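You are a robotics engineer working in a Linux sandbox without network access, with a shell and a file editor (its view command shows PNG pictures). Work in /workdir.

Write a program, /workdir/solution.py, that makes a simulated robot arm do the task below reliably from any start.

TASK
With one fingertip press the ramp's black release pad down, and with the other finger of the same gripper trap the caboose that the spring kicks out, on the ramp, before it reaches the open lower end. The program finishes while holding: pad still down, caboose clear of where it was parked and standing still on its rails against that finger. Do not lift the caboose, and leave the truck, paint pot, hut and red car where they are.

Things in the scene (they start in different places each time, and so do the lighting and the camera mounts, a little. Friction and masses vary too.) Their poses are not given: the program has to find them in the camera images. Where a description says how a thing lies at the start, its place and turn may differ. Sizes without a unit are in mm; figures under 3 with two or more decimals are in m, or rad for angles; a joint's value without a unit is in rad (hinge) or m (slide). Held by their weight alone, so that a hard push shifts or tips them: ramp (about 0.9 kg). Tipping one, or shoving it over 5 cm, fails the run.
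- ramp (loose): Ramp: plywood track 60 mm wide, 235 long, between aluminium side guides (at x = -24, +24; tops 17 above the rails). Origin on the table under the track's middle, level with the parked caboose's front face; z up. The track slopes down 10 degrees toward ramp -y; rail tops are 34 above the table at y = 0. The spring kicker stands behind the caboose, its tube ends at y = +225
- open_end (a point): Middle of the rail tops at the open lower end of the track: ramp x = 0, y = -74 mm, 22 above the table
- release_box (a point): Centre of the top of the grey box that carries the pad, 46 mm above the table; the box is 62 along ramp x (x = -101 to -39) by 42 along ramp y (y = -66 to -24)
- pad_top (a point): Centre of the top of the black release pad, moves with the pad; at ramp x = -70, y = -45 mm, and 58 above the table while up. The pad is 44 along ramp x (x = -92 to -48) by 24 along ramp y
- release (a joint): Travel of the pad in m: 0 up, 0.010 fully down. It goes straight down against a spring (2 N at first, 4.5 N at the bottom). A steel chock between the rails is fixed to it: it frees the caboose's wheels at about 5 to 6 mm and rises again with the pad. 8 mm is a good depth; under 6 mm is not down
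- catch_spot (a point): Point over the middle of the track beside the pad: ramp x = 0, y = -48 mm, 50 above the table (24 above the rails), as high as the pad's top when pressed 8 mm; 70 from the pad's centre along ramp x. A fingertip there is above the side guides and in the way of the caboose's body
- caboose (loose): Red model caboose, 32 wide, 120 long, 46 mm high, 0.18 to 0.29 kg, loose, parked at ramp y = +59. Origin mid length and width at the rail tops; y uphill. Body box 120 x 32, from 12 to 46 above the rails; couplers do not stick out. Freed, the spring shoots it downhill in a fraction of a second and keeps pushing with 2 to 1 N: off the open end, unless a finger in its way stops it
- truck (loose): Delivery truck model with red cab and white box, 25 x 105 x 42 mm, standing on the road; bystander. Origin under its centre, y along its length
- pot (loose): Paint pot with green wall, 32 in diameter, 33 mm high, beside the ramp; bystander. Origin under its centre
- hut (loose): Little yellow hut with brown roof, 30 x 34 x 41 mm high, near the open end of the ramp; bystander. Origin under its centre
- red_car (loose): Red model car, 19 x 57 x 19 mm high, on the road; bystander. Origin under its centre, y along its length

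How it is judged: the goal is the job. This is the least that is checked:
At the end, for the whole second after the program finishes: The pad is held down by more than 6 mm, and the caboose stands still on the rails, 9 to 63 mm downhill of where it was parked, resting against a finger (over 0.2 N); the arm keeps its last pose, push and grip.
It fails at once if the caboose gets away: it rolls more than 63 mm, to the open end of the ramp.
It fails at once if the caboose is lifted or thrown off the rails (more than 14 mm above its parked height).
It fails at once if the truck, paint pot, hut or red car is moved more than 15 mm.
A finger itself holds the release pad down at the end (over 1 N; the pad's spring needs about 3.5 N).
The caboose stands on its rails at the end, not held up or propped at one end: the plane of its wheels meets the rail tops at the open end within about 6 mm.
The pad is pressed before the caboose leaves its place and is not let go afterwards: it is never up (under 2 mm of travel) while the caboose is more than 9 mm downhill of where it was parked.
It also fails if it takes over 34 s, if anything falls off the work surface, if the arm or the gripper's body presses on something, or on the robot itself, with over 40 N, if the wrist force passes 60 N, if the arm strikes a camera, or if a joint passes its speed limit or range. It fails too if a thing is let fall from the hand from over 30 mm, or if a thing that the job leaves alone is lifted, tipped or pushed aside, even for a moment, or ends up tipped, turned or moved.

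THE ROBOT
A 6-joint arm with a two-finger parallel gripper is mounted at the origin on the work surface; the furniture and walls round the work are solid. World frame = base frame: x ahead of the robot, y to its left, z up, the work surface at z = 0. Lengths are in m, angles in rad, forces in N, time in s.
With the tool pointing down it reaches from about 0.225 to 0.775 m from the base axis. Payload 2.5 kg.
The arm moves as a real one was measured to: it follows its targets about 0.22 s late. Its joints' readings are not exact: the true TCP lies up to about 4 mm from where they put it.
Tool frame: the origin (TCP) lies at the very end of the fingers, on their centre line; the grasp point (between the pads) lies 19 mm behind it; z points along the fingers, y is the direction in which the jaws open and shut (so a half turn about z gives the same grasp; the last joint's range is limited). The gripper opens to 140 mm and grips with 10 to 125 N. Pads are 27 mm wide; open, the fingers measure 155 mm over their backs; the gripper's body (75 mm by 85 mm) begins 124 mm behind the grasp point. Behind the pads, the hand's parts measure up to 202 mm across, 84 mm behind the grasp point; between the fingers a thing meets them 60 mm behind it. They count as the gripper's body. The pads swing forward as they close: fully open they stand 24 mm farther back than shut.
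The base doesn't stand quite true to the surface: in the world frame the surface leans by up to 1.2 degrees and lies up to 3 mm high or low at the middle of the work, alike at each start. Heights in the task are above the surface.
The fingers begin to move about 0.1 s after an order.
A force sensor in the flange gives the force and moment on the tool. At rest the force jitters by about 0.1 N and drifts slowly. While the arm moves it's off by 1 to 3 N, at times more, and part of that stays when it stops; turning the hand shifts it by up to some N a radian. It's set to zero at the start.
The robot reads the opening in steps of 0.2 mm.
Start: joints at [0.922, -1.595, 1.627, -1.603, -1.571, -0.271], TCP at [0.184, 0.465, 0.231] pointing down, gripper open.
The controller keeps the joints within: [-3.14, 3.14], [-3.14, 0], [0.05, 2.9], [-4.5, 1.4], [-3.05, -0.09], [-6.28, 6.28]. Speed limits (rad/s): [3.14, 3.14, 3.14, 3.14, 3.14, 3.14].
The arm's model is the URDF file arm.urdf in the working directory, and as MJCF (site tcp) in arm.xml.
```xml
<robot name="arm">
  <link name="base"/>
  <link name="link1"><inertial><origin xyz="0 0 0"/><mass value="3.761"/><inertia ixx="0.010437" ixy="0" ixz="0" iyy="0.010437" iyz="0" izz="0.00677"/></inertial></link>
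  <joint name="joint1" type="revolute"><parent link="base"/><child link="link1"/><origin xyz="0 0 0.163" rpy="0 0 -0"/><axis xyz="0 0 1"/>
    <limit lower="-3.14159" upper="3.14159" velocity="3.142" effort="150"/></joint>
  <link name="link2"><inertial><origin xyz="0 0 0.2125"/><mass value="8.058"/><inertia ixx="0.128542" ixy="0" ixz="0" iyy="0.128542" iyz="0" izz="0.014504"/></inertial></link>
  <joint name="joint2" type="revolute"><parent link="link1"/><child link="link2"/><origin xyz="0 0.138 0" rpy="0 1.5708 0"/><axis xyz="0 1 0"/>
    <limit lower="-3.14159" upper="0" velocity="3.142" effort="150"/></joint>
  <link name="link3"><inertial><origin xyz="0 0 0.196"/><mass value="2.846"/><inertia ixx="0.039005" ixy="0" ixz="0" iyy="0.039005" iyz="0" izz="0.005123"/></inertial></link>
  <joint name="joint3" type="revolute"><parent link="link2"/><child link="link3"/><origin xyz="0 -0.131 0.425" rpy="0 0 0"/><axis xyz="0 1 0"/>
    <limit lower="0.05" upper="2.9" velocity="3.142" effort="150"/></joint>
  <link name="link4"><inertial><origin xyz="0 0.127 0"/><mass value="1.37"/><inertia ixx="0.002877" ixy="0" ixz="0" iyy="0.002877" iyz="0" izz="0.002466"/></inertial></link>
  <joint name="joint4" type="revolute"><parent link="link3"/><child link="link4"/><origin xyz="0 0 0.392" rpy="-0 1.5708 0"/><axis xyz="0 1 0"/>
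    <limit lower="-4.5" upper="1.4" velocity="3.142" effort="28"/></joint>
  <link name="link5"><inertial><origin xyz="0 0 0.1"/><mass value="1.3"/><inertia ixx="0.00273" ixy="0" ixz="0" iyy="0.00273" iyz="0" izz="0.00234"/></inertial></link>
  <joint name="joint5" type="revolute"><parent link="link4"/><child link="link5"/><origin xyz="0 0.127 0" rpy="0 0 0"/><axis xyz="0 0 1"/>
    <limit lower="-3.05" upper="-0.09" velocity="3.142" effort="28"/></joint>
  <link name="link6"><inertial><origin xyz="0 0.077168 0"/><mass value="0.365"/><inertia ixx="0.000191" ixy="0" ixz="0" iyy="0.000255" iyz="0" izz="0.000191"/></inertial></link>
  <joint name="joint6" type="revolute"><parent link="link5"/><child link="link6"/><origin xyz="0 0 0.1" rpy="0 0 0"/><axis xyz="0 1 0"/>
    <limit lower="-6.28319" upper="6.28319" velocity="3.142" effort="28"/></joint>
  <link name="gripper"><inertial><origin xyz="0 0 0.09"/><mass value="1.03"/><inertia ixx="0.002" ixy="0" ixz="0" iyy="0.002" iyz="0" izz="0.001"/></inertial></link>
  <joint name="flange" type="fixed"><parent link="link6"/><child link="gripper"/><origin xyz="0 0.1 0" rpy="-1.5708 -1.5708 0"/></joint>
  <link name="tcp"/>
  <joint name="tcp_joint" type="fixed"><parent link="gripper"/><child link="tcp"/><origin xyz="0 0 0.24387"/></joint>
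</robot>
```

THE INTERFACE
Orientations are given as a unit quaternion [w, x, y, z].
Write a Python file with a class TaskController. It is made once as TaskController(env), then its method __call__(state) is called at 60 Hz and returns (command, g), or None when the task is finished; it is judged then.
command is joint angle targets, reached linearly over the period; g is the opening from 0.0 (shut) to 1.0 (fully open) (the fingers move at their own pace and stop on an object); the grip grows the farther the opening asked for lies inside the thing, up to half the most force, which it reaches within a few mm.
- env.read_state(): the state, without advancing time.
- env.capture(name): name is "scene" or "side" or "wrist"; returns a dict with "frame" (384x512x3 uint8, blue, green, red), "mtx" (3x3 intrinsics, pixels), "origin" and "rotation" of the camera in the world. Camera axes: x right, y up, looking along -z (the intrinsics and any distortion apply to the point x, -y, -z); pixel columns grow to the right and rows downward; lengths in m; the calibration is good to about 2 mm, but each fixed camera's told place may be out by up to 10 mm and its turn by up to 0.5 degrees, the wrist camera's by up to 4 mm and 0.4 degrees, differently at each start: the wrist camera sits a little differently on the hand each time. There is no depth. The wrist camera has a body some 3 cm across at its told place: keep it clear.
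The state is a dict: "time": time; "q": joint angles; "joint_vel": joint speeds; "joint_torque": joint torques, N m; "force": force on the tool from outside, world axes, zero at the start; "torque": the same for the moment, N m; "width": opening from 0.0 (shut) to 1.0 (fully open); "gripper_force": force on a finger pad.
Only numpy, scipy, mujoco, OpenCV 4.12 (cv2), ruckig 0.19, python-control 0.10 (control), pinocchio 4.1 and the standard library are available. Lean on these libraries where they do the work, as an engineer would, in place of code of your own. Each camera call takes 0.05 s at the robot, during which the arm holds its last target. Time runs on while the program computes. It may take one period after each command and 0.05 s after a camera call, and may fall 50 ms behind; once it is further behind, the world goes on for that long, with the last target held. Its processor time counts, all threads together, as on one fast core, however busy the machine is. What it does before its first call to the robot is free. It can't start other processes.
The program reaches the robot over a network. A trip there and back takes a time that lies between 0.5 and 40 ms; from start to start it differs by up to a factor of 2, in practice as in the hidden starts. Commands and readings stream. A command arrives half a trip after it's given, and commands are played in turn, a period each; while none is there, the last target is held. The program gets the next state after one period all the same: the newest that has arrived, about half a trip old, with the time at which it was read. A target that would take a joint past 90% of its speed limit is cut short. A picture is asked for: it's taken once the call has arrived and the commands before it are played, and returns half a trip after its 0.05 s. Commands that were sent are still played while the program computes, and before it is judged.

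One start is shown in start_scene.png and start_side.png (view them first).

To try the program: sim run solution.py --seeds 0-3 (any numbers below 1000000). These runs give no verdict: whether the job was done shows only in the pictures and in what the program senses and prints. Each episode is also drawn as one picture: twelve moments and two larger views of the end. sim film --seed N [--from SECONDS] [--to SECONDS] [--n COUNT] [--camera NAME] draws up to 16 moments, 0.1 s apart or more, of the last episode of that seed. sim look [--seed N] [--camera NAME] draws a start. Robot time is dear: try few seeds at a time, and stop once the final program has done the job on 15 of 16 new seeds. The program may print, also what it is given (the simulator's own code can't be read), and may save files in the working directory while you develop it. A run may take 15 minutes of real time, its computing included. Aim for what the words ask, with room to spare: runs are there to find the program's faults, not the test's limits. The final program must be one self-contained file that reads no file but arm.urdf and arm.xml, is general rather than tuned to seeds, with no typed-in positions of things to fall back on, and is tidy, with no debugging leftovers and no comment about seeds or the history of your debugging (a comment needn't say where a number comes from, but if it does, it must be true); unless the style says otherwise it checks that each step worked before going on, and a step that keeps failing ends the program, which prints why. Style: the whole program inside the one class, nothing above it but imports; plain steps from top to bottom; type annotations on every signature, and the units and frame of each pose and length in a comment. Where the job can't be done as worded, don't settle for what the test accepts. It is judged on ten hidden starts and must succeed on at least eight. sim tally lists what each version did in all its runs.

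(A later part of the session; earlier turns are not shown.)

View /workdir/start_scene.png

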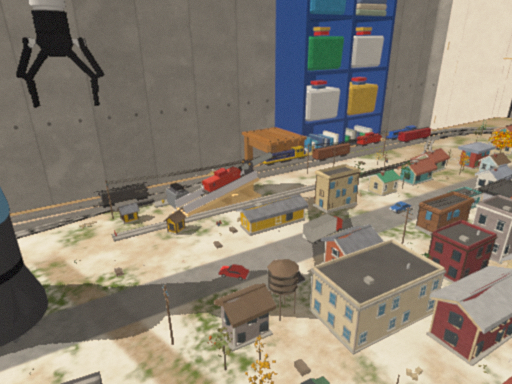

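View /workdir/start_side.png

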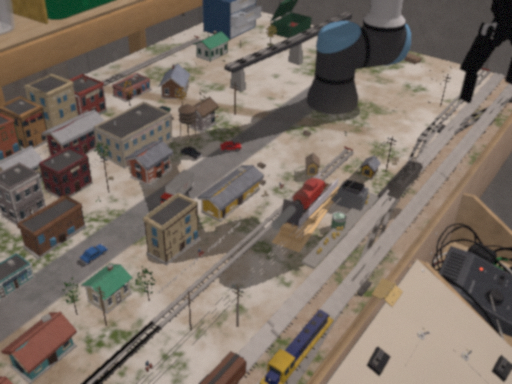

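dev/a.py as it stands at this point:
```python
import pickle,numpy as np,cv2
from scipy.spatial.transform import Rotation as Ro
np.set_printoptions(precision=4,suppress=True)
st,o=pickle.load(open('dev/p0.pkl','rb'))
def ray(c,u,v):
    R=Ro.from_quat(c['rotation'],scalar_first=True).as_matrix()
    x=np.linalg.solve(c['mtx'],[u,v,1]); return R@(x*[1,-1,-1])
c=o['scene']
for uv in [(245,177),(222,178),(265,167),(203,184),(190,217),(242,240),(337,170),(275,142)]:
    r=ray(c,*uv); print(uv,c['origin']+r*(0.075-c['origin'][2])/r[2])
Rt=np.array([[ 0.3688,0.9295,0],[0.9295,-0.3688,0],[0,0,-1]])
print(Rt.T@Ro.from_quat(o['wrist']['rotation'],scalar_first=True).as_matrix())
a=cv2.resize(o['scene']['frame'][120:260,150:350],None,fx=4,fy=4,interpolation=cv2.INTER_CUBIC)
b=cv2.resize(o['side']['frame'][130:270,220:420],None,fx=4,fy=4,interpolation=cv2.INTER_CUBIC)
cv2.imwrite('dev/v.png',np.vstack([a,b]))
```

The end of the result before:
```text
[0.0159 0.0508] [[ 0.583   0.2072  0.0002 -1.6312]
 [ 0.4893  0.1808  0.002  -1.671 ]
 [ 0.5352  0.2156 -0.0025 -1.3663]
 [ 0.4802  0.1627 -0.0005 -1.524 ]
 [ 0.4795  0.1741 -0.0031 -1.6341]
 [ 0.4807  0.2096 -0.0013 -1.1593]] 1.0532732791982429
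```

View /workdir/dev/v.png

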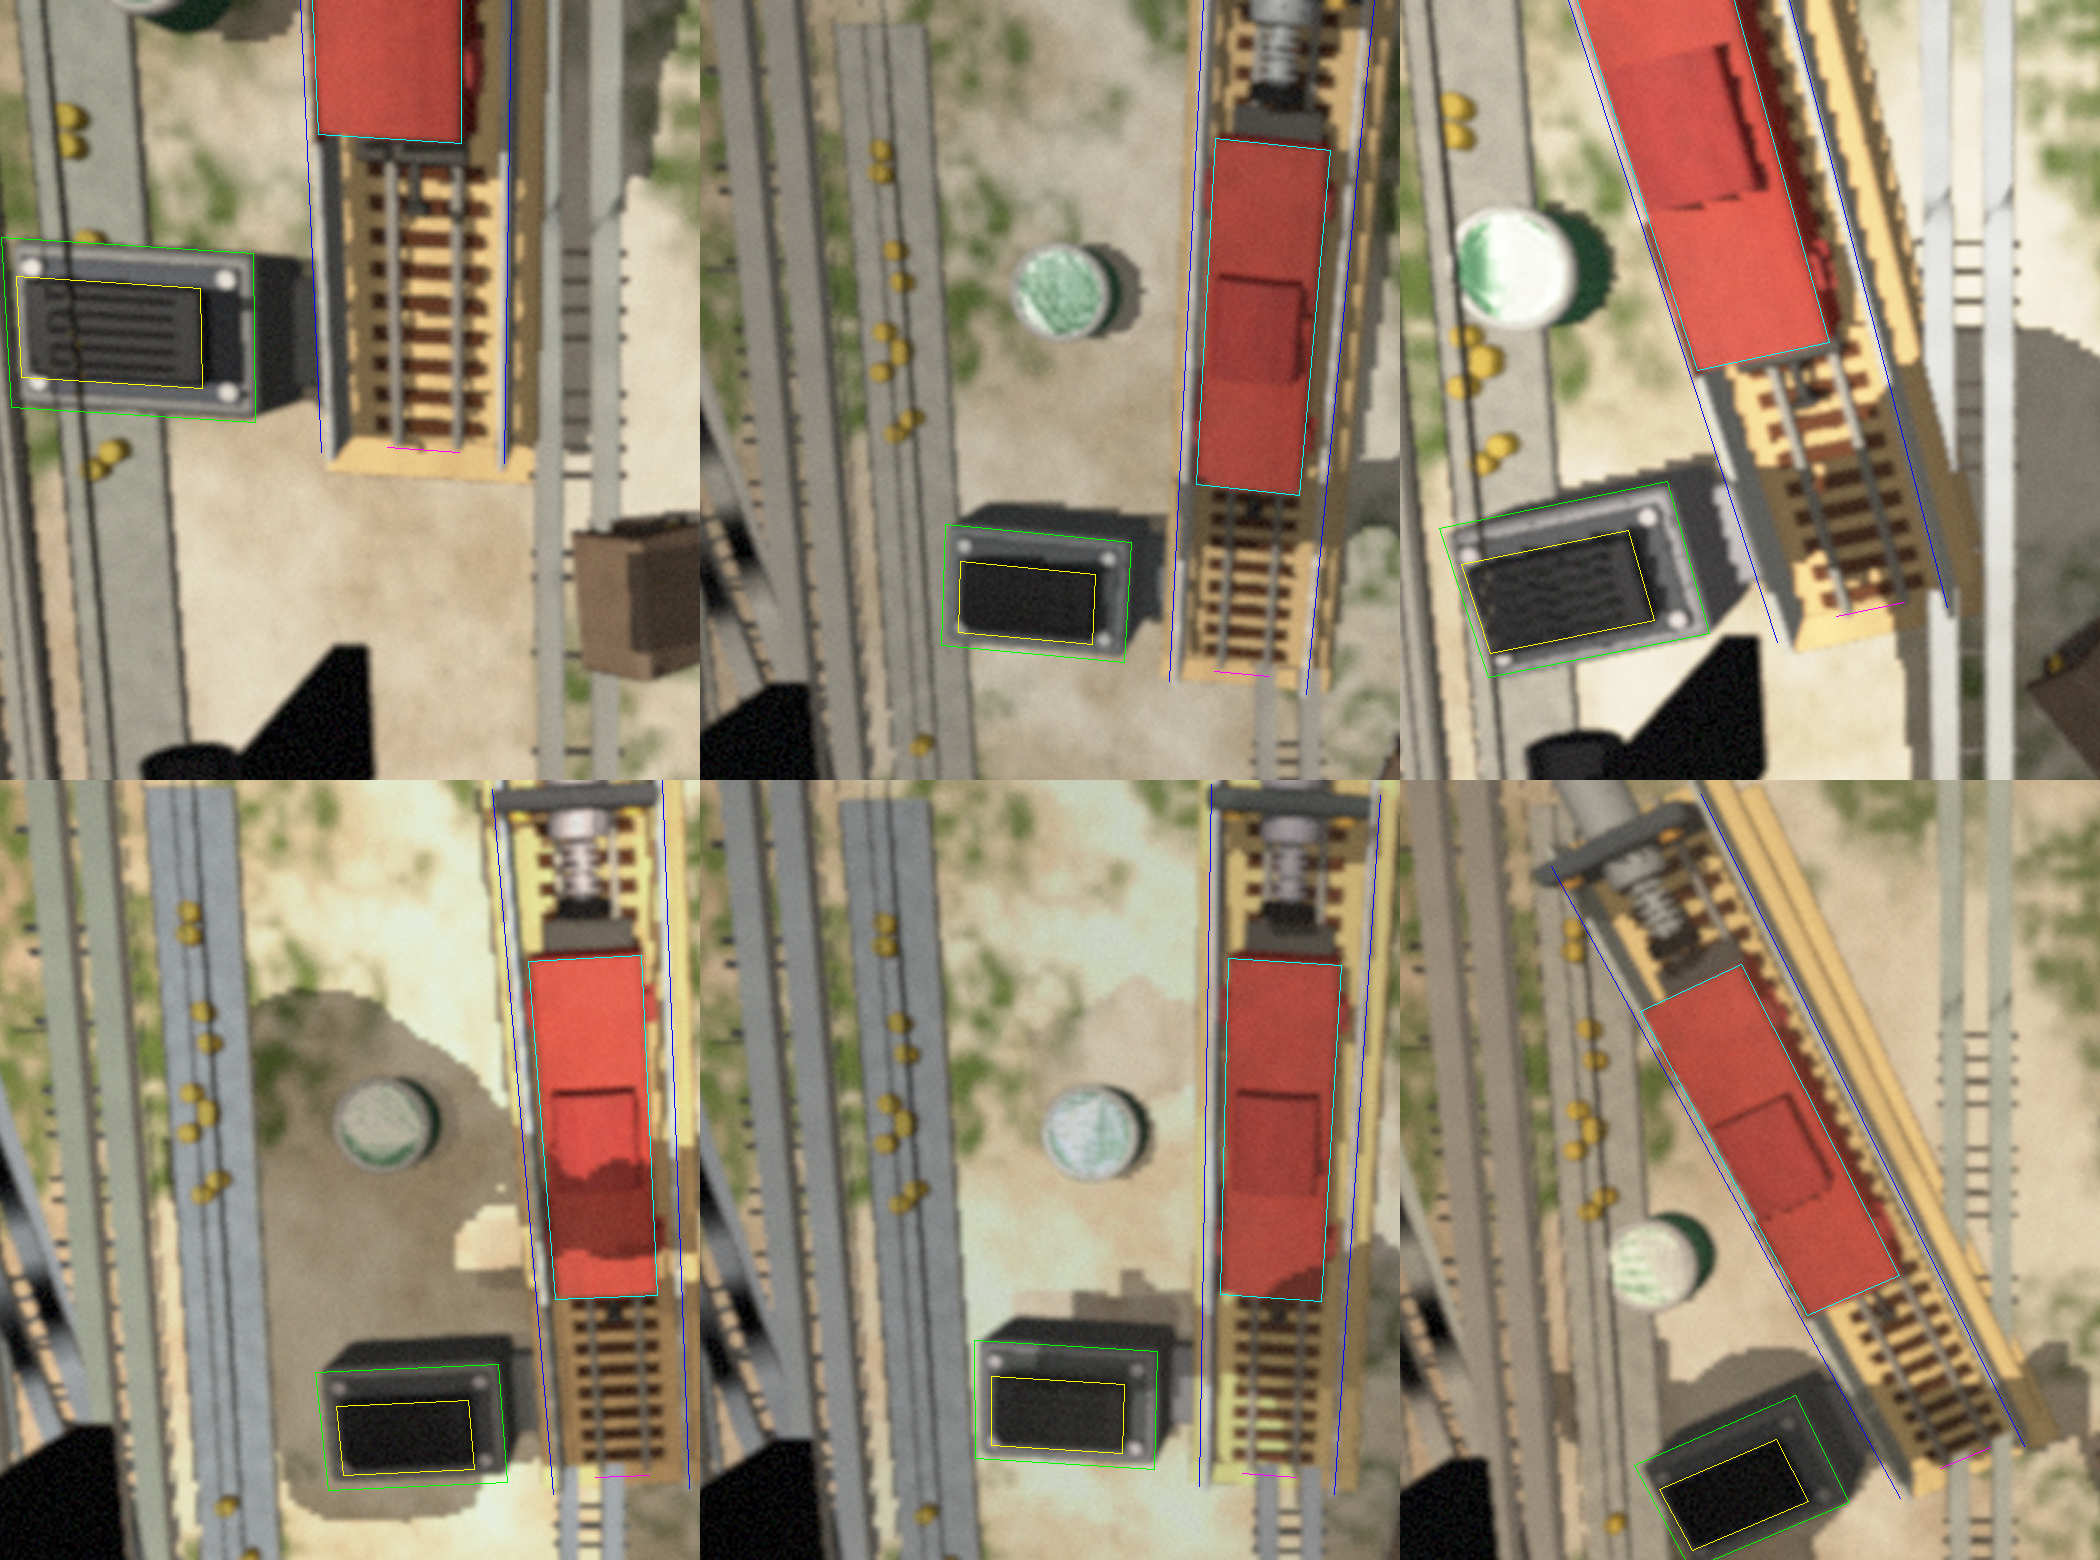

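```bash
cd /workdir; cat > solution.py <<'E'
import itertools
from typing import Any, Generator, Optional

import cv2
import mujoco
import numpy as np
import ruckig
from scipy.optimize import least_squares
from scipy.spatial.transform import Rotation


class TaskController:
    """Press the ramp's release pad with one finger and trap the caboose with the other.

    Lengths are in m, angles in rad, forces in N, times in s.
    A "ramp pose" is [x, y, z, yaw] of the ramp frame in the world frame.
    A "view" is a camera capture. Steps that take time are generators: one yield per period.
    """

    class StepFailed(Exception):
        """A step could not be done; the message says why."""

    PERIOD = 1 / 60  # s
    SETTLE = 0.5  # s for the arm to catch up with its target

    # The ramp: m, ramp frame.
    SLOPE = np.radians(10)  # rad, uphill toward +y
    PARKED = np.array([0.0, 0.059, 0.0444])  # origin of the parked caboose
    PAD_TOP = np.array([-0.070, -0.045, 0.058])  # centre of the pad's top while up
    PAD_HALF = np.array([0.022, 0.012, 0.0])  # half size of the pad's top
    # Corners of the caboose's red cabin, as measured in wrist pictures: m, caboose frame.
    CABIN = np.array(list(itertools.product((-0.016, 0.016), (-0.051, 0.051), (0.015, 0.038))))

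    # The hand: fingertips 70 mm apart, one over the pad and one over the middle of the track.
    OPENING = (0.070 - 0.0075) / 0.140  # share of full opening; a finger is 7.5 mm thick
    TIP_SETBACK = 0.0035  # m that the fingertips stand behind the TCP at this opening
    # TCP positions: m, ramp frame.
    LOOKOUTS = np.array([[-0.020, 0.010, 0.230], [-0.020, 0.020, 0.150]])
    TOUCH = np.array([-0.035, -0.045, 0.058 - TIP_SETBACK])  # fingertip just on the raised pad
    HOVER = 0.012  # m above TOUCH, where the slow descent starts

    def __init__(self, env: Any) -> None:
        self.env = env
        self.model = mujoco.MjModel.from_xml_path("arm.xml")
        self.data = mujoco.MjData(self.model)
        self.state = env.read_state()
        self.target = np.array(self.state["q"])  # rad, joint targets
        self.opening = 1.0
        self.steps = self.run()

    def __call__(self, state: dict) -> Optional[tuple[np.ndarray, float]]:
        self.state = state
        try:
            next(self.steps)
        except StopIteration:
            return None
        except self.StepFailed as reason:
            print(f"Stopped: {reason}")
            return None
        return self.target, self.opening

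    # ---------------------------------------------------------------- the job

    def run(self) -> Generator[None, None, None]:
        ramp = yield from self.find_ramp()  # ramp pose, world frame
        ramp = yield from self.measure_ramp(ramp)
        yield from self.hover_over_pad(ramp)
        yield from self.press_pad(ramp)

    def find_ramp(self) -> Generator[None, None, np.ndarray]:
        """Rough ramp pose (world frame) from the caboose's look in the two fixed cameras."""
        for _ in range(3):
            mismatch, ramp = self.match_caboose([self.env.capture("scene"), self.env.capture("side")])
            if mismatch < 1.5:
                return ramp
            yield from self.wait(0.2)
        raise self.StepFailed("the fixed cameras show nothing like the caboose within reach")

    def measure_ramp(self, ramp: np.ndarray) -> Generator[None, None, np.ndarray]:
        """Refine the ramp pose (world frame) from wrist pictures taken at two heights."""
        for _ in range(2):
            views = []
            for lookout in self.LOOKOUTS:
                yield from self.move_to(ramp, lookout)
                views.append(self.env.capture("wrist"))
                ramp, misfit = self.fit_ramp(views, ramp)
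            if misfit < 2.0 and abs(ramp[2]) < 0.015 and self.pad_is_seen(views[-1], ramp):
                return ramp
        raise self.StepFailed("the wrist camera does not show the caboose and the pad as expected")

    def hover_over_pad(self, ramp: np.ndarray) -> Generator[None, None, None]:
        """Set the fingers 70 mm apart and bring them just above the pad and the track."""
        self.opening = self.OPENING
        yield from self.move_to(ramp, self.TOUCH + [0, 0, 0.060])
        if abs(self.state["width"] - self.OPENING) > 0.015:
            raise self.StepFailed("the fingers did not reach their spacing")
        yield from self.move_to(ramp, self.TOUCH + [0, 0, self.HOVER], speed=0.3)

    #PRESS

    # ---------------------------------------------------------------- seeing

    def match_caboose(self, views: list[dict]) -> tuple[float, np.ndarray]:
        """Among pairs of red blobs, one per view, find the one most like the caboose on its ramp.

        Returns the mismatch in shape (0 is perfect) and the ramp pose (world frame).
        """
        best = (np.inf, np.zeros(4))
        cabin_centre = self.cabin(0.0).mean(axis=0)  # m, ramp frame
        for blobs in itertools.product(*(self.red_outlines(view) for view in views)):
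            centres, spreads = zip(*(self.blob_shape(blob) for blob in blobs))
            point, miss = self.triangulate(views, centres)  # m, world frame
            if miss > 0.03 or abs(point[2] - cabin_centre[2]) > 0.03 or np.hypot(*point[:2]) > 0.85:
                continue
            for yaw in np.radians(np.arange(-180, 180, 5)):
                ramp = np.append(point - Rotation.from_euler("z", yaw).apply(cabin_centre), yaw)
                ramp[2] = point[2] - cabin_centre[2]
                mismatch = 0.0
                for view, spread in zip(views, spreads):
                    expected = self.blob_shape(self.cabin_outline(view, ramp, 0.0))[1]
                    mismatch += np.linalg.norm(spread - expected) / np.linalg.norm(expected)
                if mismatch < best[0]:
                    best = (mismatch, ramp * [1, 1, 0, 1])
        return best

    def fit_ramp(self, views: list[dict], guess: np.ndarray) -> tuple[np.ndarray, float]:
        """Ramp pose (world frame) that fits the parked caboose's outlines, and the rms misfit in px."""
        outlines = [self.caboose_outline(view, guess) for view in views]

        def errors(ramp: np.ndarray) -> np.ndarray:
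            return np.concatenate([self.outline_errors(*pair, ramp, 0.0) for pair in zip(views, outlines)])

        fit = least_squares(errors, guess, loss="soft_l1", x_scale=[1, 1, 1, 10], max_nfev=40)
        return fit.x, float(np.sqrt(np.mean(fit.fun**2)))

    def pad_is_seen(self, view: dict, ramp: np.ndarray) -> bool:
        """Whether the picture is dark all over the place where the ramp pose puts the pad."""
        grid = np.array(list(itertools.product(np.linspace(-0.7, 0.7, 9), np.linspace(-0.6, 0.6, 5), [0])))
        pixels = self.project(view, self.to_world(ramp, self.PAD_TOP + grid * self.PAD_HALF))
        grey = cv2.cvtColor(view["frame"], cv2.COLOR_BGR2GRAY)
        pad = cv2.remap(grey, pixels[None].astype(np.float32), None, cv2.INTER_LINEAR, borderValue=255)
        return bool(np.percentile(pad, 90) < 0.6 * np.percentile(grey, 80))

    def caboose_outline(self, view: dict, ramp: np.ndarray) -> np.ndarray:
        """Outline (px) of the large red blob nearest to the expected caboose, less the picture's border."""
        expected = self.cabin_outline(view, ramp, 0.0)
        blobs = [b for b in self.red_outlines(view) if cv2.contourArea(b) > 0.4 * cv2.contourArea(expected)]
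        if not blobs:
            raise self.StepFailed("the wrist camera does not see the caboose")
        outline = blobs[np.argmin([np.linalg.norm(b.mean(axis=0) - expected.mean(axis=0)) for b in blobs])]
        size = np.array(view["frame"].shape[1::-1])
        return outline[np.all((outline > 1) & (outline < size - 2), axis=1)]

    def outline_errors(self, view: dict, outline: np.ndarray, ramp: np.ndarray, travel: float) -> np.ndarray:
        """How far (px) each outline point lies outside the cabin's expected outline."""
        corners = self.cabin_outline(view, ramp, travel)
        edges = np.roll(corners, -1, axis=0) - corners
        normals = edges[:, ::-1] * [1, -1] / np.linalg.norm(edges, axis=1, keepdims=True)
        # Outline points are pixel centres, half a pixel inside the blob's edge.
        return (outline @ normals.T - (normals * corners).sum(axis=1)).max(axis=1) + 0.5

    def cabin_outline(self, view: dict, ramp: np.ndarray, travel: float) -> np.ndarray:
        """Corners (px) of the cabin's expected outline, the caboose `travel` m downhill of parked."""
        pixels = self.project(view, self.to_world(ramp, self.cabin(travel)))
        return pixels[cv2.convexHull(pixels.astype(np.float32), returnPoints=False)[:, 0]].astype(np.float32)

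    def cabin(self, travel: float) -> np.ndarray:
        """The cabin's corners (m, ramp frame), the caboose `travel` m downhill of parked."""
        return Rotation.from_euler("x", self.SLOPE).apply(self.CABIN - [0, travel, 0]) + self.PARKED

    @staticmethod
    def red_outlines(view: dict) -> list[np.ndarray]:
        """Outlines (px) of the strongly red blobs in the picture."""
        hue, saturation, value = cv2.split(cv2.cvtColor(cv2.GaussianBlur(view["frame"], (3, 3), 0), cv2.COLOR_BGR2HSV))
        red = ((hue < 7) | (hue > 170)) & (saturation > 125) & (value > 45)
        mask = cv2.morphologyEx(red.astype(np.uint8), cv2.MORPH_OPEN, np.ones((3, 3)))
        contours = cv2.findContours(mask, cv2.RETR_EXTERNAL, cv2.CHAIN_APPROX_NONE)[0]
        return [c[:, 0].astype(np.float32) for c in contours if cv2.contourArea(c) > 80]

    @staticmethod
    def blob_shape(outline: np.ndarray) -> tuple[np.ndarray, np.ndarray]:
        """Centre (px) and covariance (px^2) of the area inside an outline."""
        m = cv2.moments(outline)
        spread = np.array([[m["mu20"], m["mu11"]], [m["mu11"], m["mu02"]]])
        return np.array([m["m10"], m["m01"]]) / m["m00"], spread / m["m00"]

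    @staticmethod
    def camera_matrix(view: dict) -> np.ndarray:
        """3x3 map from a world-frame offset from the camera (m) to homogeneous pixels."""
        rotation = Rotation.from_quat(view["rotation"], scalar_first=True).as_matrix()
        return view["mtx"] @ np.diag([1, -1, -1]) @ rotation.T

    def project(self, view: dict, points: np.ndarray) -> np.ndarray:
        """Pixels of points (m, world frame)."""
        rays = (points - view["origin"]) @ self.camera_matrix(view).T
        return rays[:, :2] / rays[:, 2:]

    def triangulate(self, views: list[dict], pixels: tuple[np.ndarray, ...]) -> tuple[np.ndarray, float]:
        """Point (m, world frame) nearest to two pixels' rays, and the gap (m) between the rays."""
        rays = np.array([np.linalg.solve(self.camera_matrix(v), [*p, 1]) for v, p in zip(views, pixels)])
        origins = np.array([view["origin"] for view in views])
        depths = np.linalg.lstsq(rays.T * [1, -1], origins[1] - origins[0], rcond=None)[0]
        nearest = origins + depths[:, None] * rays
        return nearest.mean(axis=0), float(np.linalg.norm(nearest[0] - nearest[1]))

    @staticmethod
    def to_world(ramp: np.ndarray, points: np.ndarray) -> np.ndarray:
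        """Points (m) from the ramp frame to the world frame."""
        return Rotation.from_euler("z", ramp[3]).apply(points) + ramp[:3]

    # ---------------------------------------------------------------- moving

    def move_to(self, ramp: np.ndarray, tcp: np.ndarray, speed: float = 1.0) -> Generator[None, None, None]:
        """Move the TCP to `tcp` (m, ramp frame) at up to `speed` rad/s a joint, and check it arrived."""
        plan = ruckig.InputParameter(6)
        plan.current_position = self.target
        plan.target_position = self.solve_joints(ramp, tcp)
        plan.max_velocity = [speed] * 6
        plan.max_acceleration = [2 * speed] * 6
        plan.max_jerk = [10 * speed] * 6
        plan.synchronization = ruckig.Synchronization.Phase
        path = ruckig.Trajectory(6)
        ruckig.Ruckig(6).calculate(plan, path)
        for time in np.arange(self.PERIOD, path.duration + self.PERIOD, self.PERIOD):
            self.target = np.array(path.at_time(min(time, path.duration))[0])
            yield
        yield from self.wait(self.SETTLE)
        if np.linalg.norm(self.tcp_pose(self.state["q"])[0] - self.to_world(ramp, tcp)) > 0.003:
            raise self.StepFailed("the arm did not reach its target")

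    def wait(self, duration: float) -> Generator[None, None, None]:
        """Hold the targets for `duration` s."""
        for _ in range(round(duration / self.PERIOD)):
            yield

    def solve_joints(self, ramp: np.ndarray, tcp: np.ndarray) -> np.ndarray:
        """Joints (rad) for the TCP at `tcp` (m, ramp frame): fingers down, jaws along ramp x, camera uphill."""
        position = self.to_world(ramp, tcp)  # m, world frame
        rotation = Rotation.from_euler("xz", [np.pi, ramp[3] + np.pi / 2]).as_matrix()  # world frame
        joints = self.target.copy()
        jacobian = np.zeros((6, 6))
        for _ in range(100):
            now_position, now_rotation = self.tcp_pose(joints)
            error = np.append(position - now_position, Rotation.from_matrix(rotation @ now_rotation.T).as_rotvec())
            if np.abs(error).max() < 1e-6:
                low, high = self.model.jnt_range.T
                if np.all((low < joints) & (joints < high)):
                    return joints
                break
            mujoco.mj_comPos(self.model, self.data)
            mujoco.mj_jacSite(self.model, self.data, jacobian[:3], jacobian[3:], self.model.site("tcp").id)
            step = np.linalg.lstsq(jacobian, error, rcond=None)[0]
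            joints += step * min(1.0, 0.2 / np.abs(step).max())
        raise self.StepFailed("the ramp is out of the arm's reach")

    def tcp_pose(self, joints: np.ndarray) -> tuple[np.ndarray, np.ndarray]:
        """Position (m) and rotation matrix of the TCP in the world frame for joint angles (rad)."""
        self.data.qpos[:] = joints
        mujoco.mj_kinematics(self.model, self.data)
        site = self.data.site("tcp")
        return site.xpos.copy(), site.xmat.reshape(3, 3).copy()
E
cat > dev/f.py <<'E'
import sys,pickle,glob,time,numpy as np; sys.path.insert(0,'.')
from solution import TaskController as T
np.set_printoptions(precision=4,suppress=True,linewidth=150)
t=T.__new__(T)
for f in sorted(glob.glob('dev/p1_*.pkl')):
    v=[c for _,_,c in pickle.load(open(f,'rb'))[0]]
    t0=time.process_time(); m,r=t.match_caboose(v[:2]); t1=time.process_time()
    r2,e=t.fit_ramp(v[2:],r); t2=time.process_time()
    def mm(r): return sum(np.linalg.norm(t.blob_shape(min(t.red_outlines(w),key=lambda b:np.linalg.norm(b.mean(0)-t.cabin_outline(w,r,0).mean(0))))[1]-(x:=t.blob_shape(t.cabin_outline(w,r,0))[1]))/np.linalg.norm(x) for w in v[:2])
    c=t.to_world(r2,t.cabin(0).mean(0))
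    def at(y):
        q=np.array([0,0,0,y]); q[:3]=c-t.to_world(q,t.cabin(0).mean(0)); return q
    fl=min(mm(at(r2[3]+np.pi+d)) for d in np.linspace(-1.3,1.3,53))
    print(round(m,2),'flipped',round(fl,2),r,r2,round(e,2),t.pad_is_seen(v[2],r2),round(t1-t0,2),round(t2-t1,2))
E
python dev/f.py
```

```text
Traceback (most recent call last):
  File "/workdir/dev/f.py", line 8, in <module>
    r2,e=t.fit_ramp(v[2:],r); t2=time.process_time()
         ~~~~~~~~~~^^^^^^^^^
  File "/workdir/solution.py", line 128, in fit_ramp
    outlines = [self.caboose_outline(view, guess) for view in views]
                ~~~~~~~~~~~~~~~~~~~~^^^^^^^^^^^^^
  File "/workdir/solution.py", line 149, in caboose_outline
    raise self.StepFailed("the wrist camera does not see the caboose")
solution.TaskController.StepFailed: the wrist camera does not see the caboose
```

```bash
cd /workdir; sed -i 's/0.4 \* cv2.contourArea(expected)/0.25 * cv2.contourArea(expected)/' solution.py; python dev/f.py
```

```text
Traceback (most recent call last):
  File "/workdir/dev/f.py", line 8, in <module>
    r2,e=t.fit_ramp(v[2:],r); t2=time.process_time()
         ~~~~~~~~~~^^^^^^^^^
  File "/workdir/solution.py", line 128, in fit_ramp
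    outlines = [self.caboose_outline(view, guess) for view in views]
                ~~~~~~~~~~~~~~~~~~~~^^^^^^^^^^^^^
  File "/workdir/solution.py", line 149, in caboose_outline
    raise self.StepFailed("the wrist camera does not see the caboose")
solution.TaskController.StepFailed: the wrist camera does not see the caboose
```

```bash
cd /workdir; sed -i 's/0.25 \* cv2.contourArea(expected)/0.4 * cv2.contourArea(expected)/' solution.py; sed -i "s/^    r2,e=t.fit_ramp/    if '124226' in f: print(m,r); continue\n&/" dev/f.py; python dev/f.py
```

```text
0.19349679515635096 [ 0.5943  0.2179 -0.     -1.5708]
0.2 flipped 0.85 [ 0.5009  0.1835  0.     -1.5708] [ 0.4891  0.1802  0.0007 -1.658 ] 1.17 True 0.03 0.09
0.25 flipped 1.03 [ 0.5324  0.2129 -0.     -1.309 ] [ 0.5356  0.2141 -0.001  -1.3407] 1.05 True 0.03 0.03
0.16 flipped 0.91 [ 0.4792  0.1541  0.     -1.3963] [ 0.4806  0.1563 -0.0008 -1.4161] 3.72 True 0.03 0.04
0.24 flipped 0.88 [ 0.4788  0.1625  0.     -1.4835] [ 0.4793  0.1709 -0.0052 -1.5776] 2.14 True 0.03 0.11
0.36 flipped 1.21 [ 0.4866  0.1962  0.     -1.0472] [ 0.4813  0.2082 -0.0021 -1.1291] 1.24 True 0.08 0.08
```

```bash
cd /workdir; python - <<'E'
s=open('solution.py').read()
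s=s.replace("returnPoints=False)[:, 0]].astype(np.float32)","returnPoints=False)[:, 0]]")
s=s.replace("m = cv2.moments(outline)","m = cv2.moments(outline.astype(np.float32))")
s=s.replace("""        blobs = [b for b in self.red_outlines(view) if cv2.contourArea(b) > 0.4 * cv2.contourArea(expected)]
""","""        least_area = 0.4 * cv2.contourArea(expected.astype(np.float32))
        blobs = [blob for blob in self.red_outlines(view) if cv2.contourArea(blob) > least_area]
""")
s=s.replace("                ramp[2] = point[2] - cabin_centre[2]\n","")
s=s.replace("mismatch < 1.5","mismatch < 1.0")
open('solution.py','w').write(s)
E
python dev/f.py
cat > dev/press_probe.txt <<'E'
    def press_pad(self, ramp):
        import pickle
        print('ramp',ramp,self.state['time'])
        log=[]; shots=[self.env.capture('wrist')]
        def rec(h): log.append((h,self.tcp_pose(self.state['q'])[0][2]-ramp[2]-self.TOUCH[2],dict(self.state)))
        h=self.HOVER
        for i in range(30): rec(h); yield
        f0=np.mean([l[2]['force'] for l in log],0)
        while h>-0.016 and self.state['force'][2]-f0[2]<9:
            h-=0.003/60; self.target=self.solve_joints(ramp,self.TOUCH+[0,0,h]); rec(h); yield
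        for i in range(60): rec(h); yield
        shots.append(self.env.capture('wrist'))
        for i in range(50):
            h+=0.003/60; self.target=self.solve_joints(ramp,self.TOUCH+[0,0,h]); rec(h); yield
        for i in range(60): rec(h); yield
        shots.append(self.env.capture('wrist'))
        pickle.dump((ramp,log,shots),open('dev/p2_%d.pkl'%(ramp[0]*1e3),'wb'))
E
sed -e '/#PRESS/r dev/press_probe.txt' solution.py > dev/probe2.py; sim run dev/probe2.py --seeds 1-2
```

```text
0.19349679515635096 [ 0.5943  0.2179 -0.     -1.5708]
0.2 flipped 0.85 [ 0.5009  0.1835  0.     -1.5708] [ 0.4892  0.181   0.0007 -1.6709] 1.11 True 0.03 0.03
0.25 flipped 1.02 [ 0.5324  0.2129 -0.     -1.309 ] [ 0.5353  0.2158 -0.003  -1.3665] 0.79 True 0.03 0.03
0.16 flipped 0.92 [ 0.4792  0.1541  0.     -1.3963] [ 0.4801  0.1628 -0.0018 -1.5247] 1.32 True 0.03 0.02
0.24 flipped 0.88 [ 0.4788  0.1625  0.     -1.4835] [ 0.4795  0.1743 -0.0045 -1.6352] 1.17 True 0.03 0.03
0.36 flipped 1.21 [ 0.4866  0.1962  0.     -1.0472] [ 0.4806  0.21   -0.0026 -1.1591] 0.84 True 0.07 0.03
seed 1: ran (16.58 s)
  peaks (forces smoothed over 0.04 s; joint_speed as a share of its limit): {'wrist_N': 7.97, 'joint_speed': 0.3}
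  printed:
    ramp [ 0.47860667  0.20637404 -0.00224423 -1.15535551] 6.7
seed 2: ran (18.54 s)
  peaks (forces smoothed over 0.04 s; joint_speed as a share of its limit): {'wrist_N': 16.26, 'joint_speed': 0.3}
  printed:
    ramp [ 0.58111612  0.20899222 -0.00171875 -1.6335841 ] 6.675
seed 1 drawn, picture: /workdir/pics/film_9_1.png
seed 2 drawn, picture: /workdir/pics/film_9_2.png
2 run
```

```bash
cd /workdir; cat > dev/g.py <<'E'
import pickle,glob,numpy as np,cv2,matplotlib.pyplot as plt
fs=sorted(glob.glob('dev/p2_*.pkl')); fig,ax=plt.subplots(4,len(fs),figsize=(18,14)); ims=[]
for i,f in enumerate(fs):
    ramp,log,shots=pickle.load(open(f,'rb')); t=[l[2]['time'] for l in log]
    c,s=np.cos(ramp[3]),np.sin(ramp[3]); R=np.array([[c,-s,0],[s,c,0],[0,0,1]])
    F=np.array([l[2]['force'] for l in log])@R; F-=F[:30].mean(0); M=np.array([l[2]['torque'] for l in log])@R; M-=M[:30].mean(0)
    h=np.array([l[:2] for l in log])*1e3
    ax[0,i].plot(t,h); ax[0,i].plot(t,[(l[2]['width']*140-62.5)*5 for l in log]); ax[1,i].plot(t,F); ax[2,i].plot(t,M); ax[3,i].plot(h[:,1],F[:,2],'.-')
    for a in ax[:,i]: a.grid()
    ims.append(np.hstack([s['frame'] for s in shots]))
plt.tight_layout(); plt.savefig('dev/v.png',dpi=90); cv2.imwrite('dev/w.png',np.vstack(ims))
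E
python dev/g.py
```

View /workdir/dev/v.png

View /workdir/dev/w.png

View /workdir/pics/film_9_2.png

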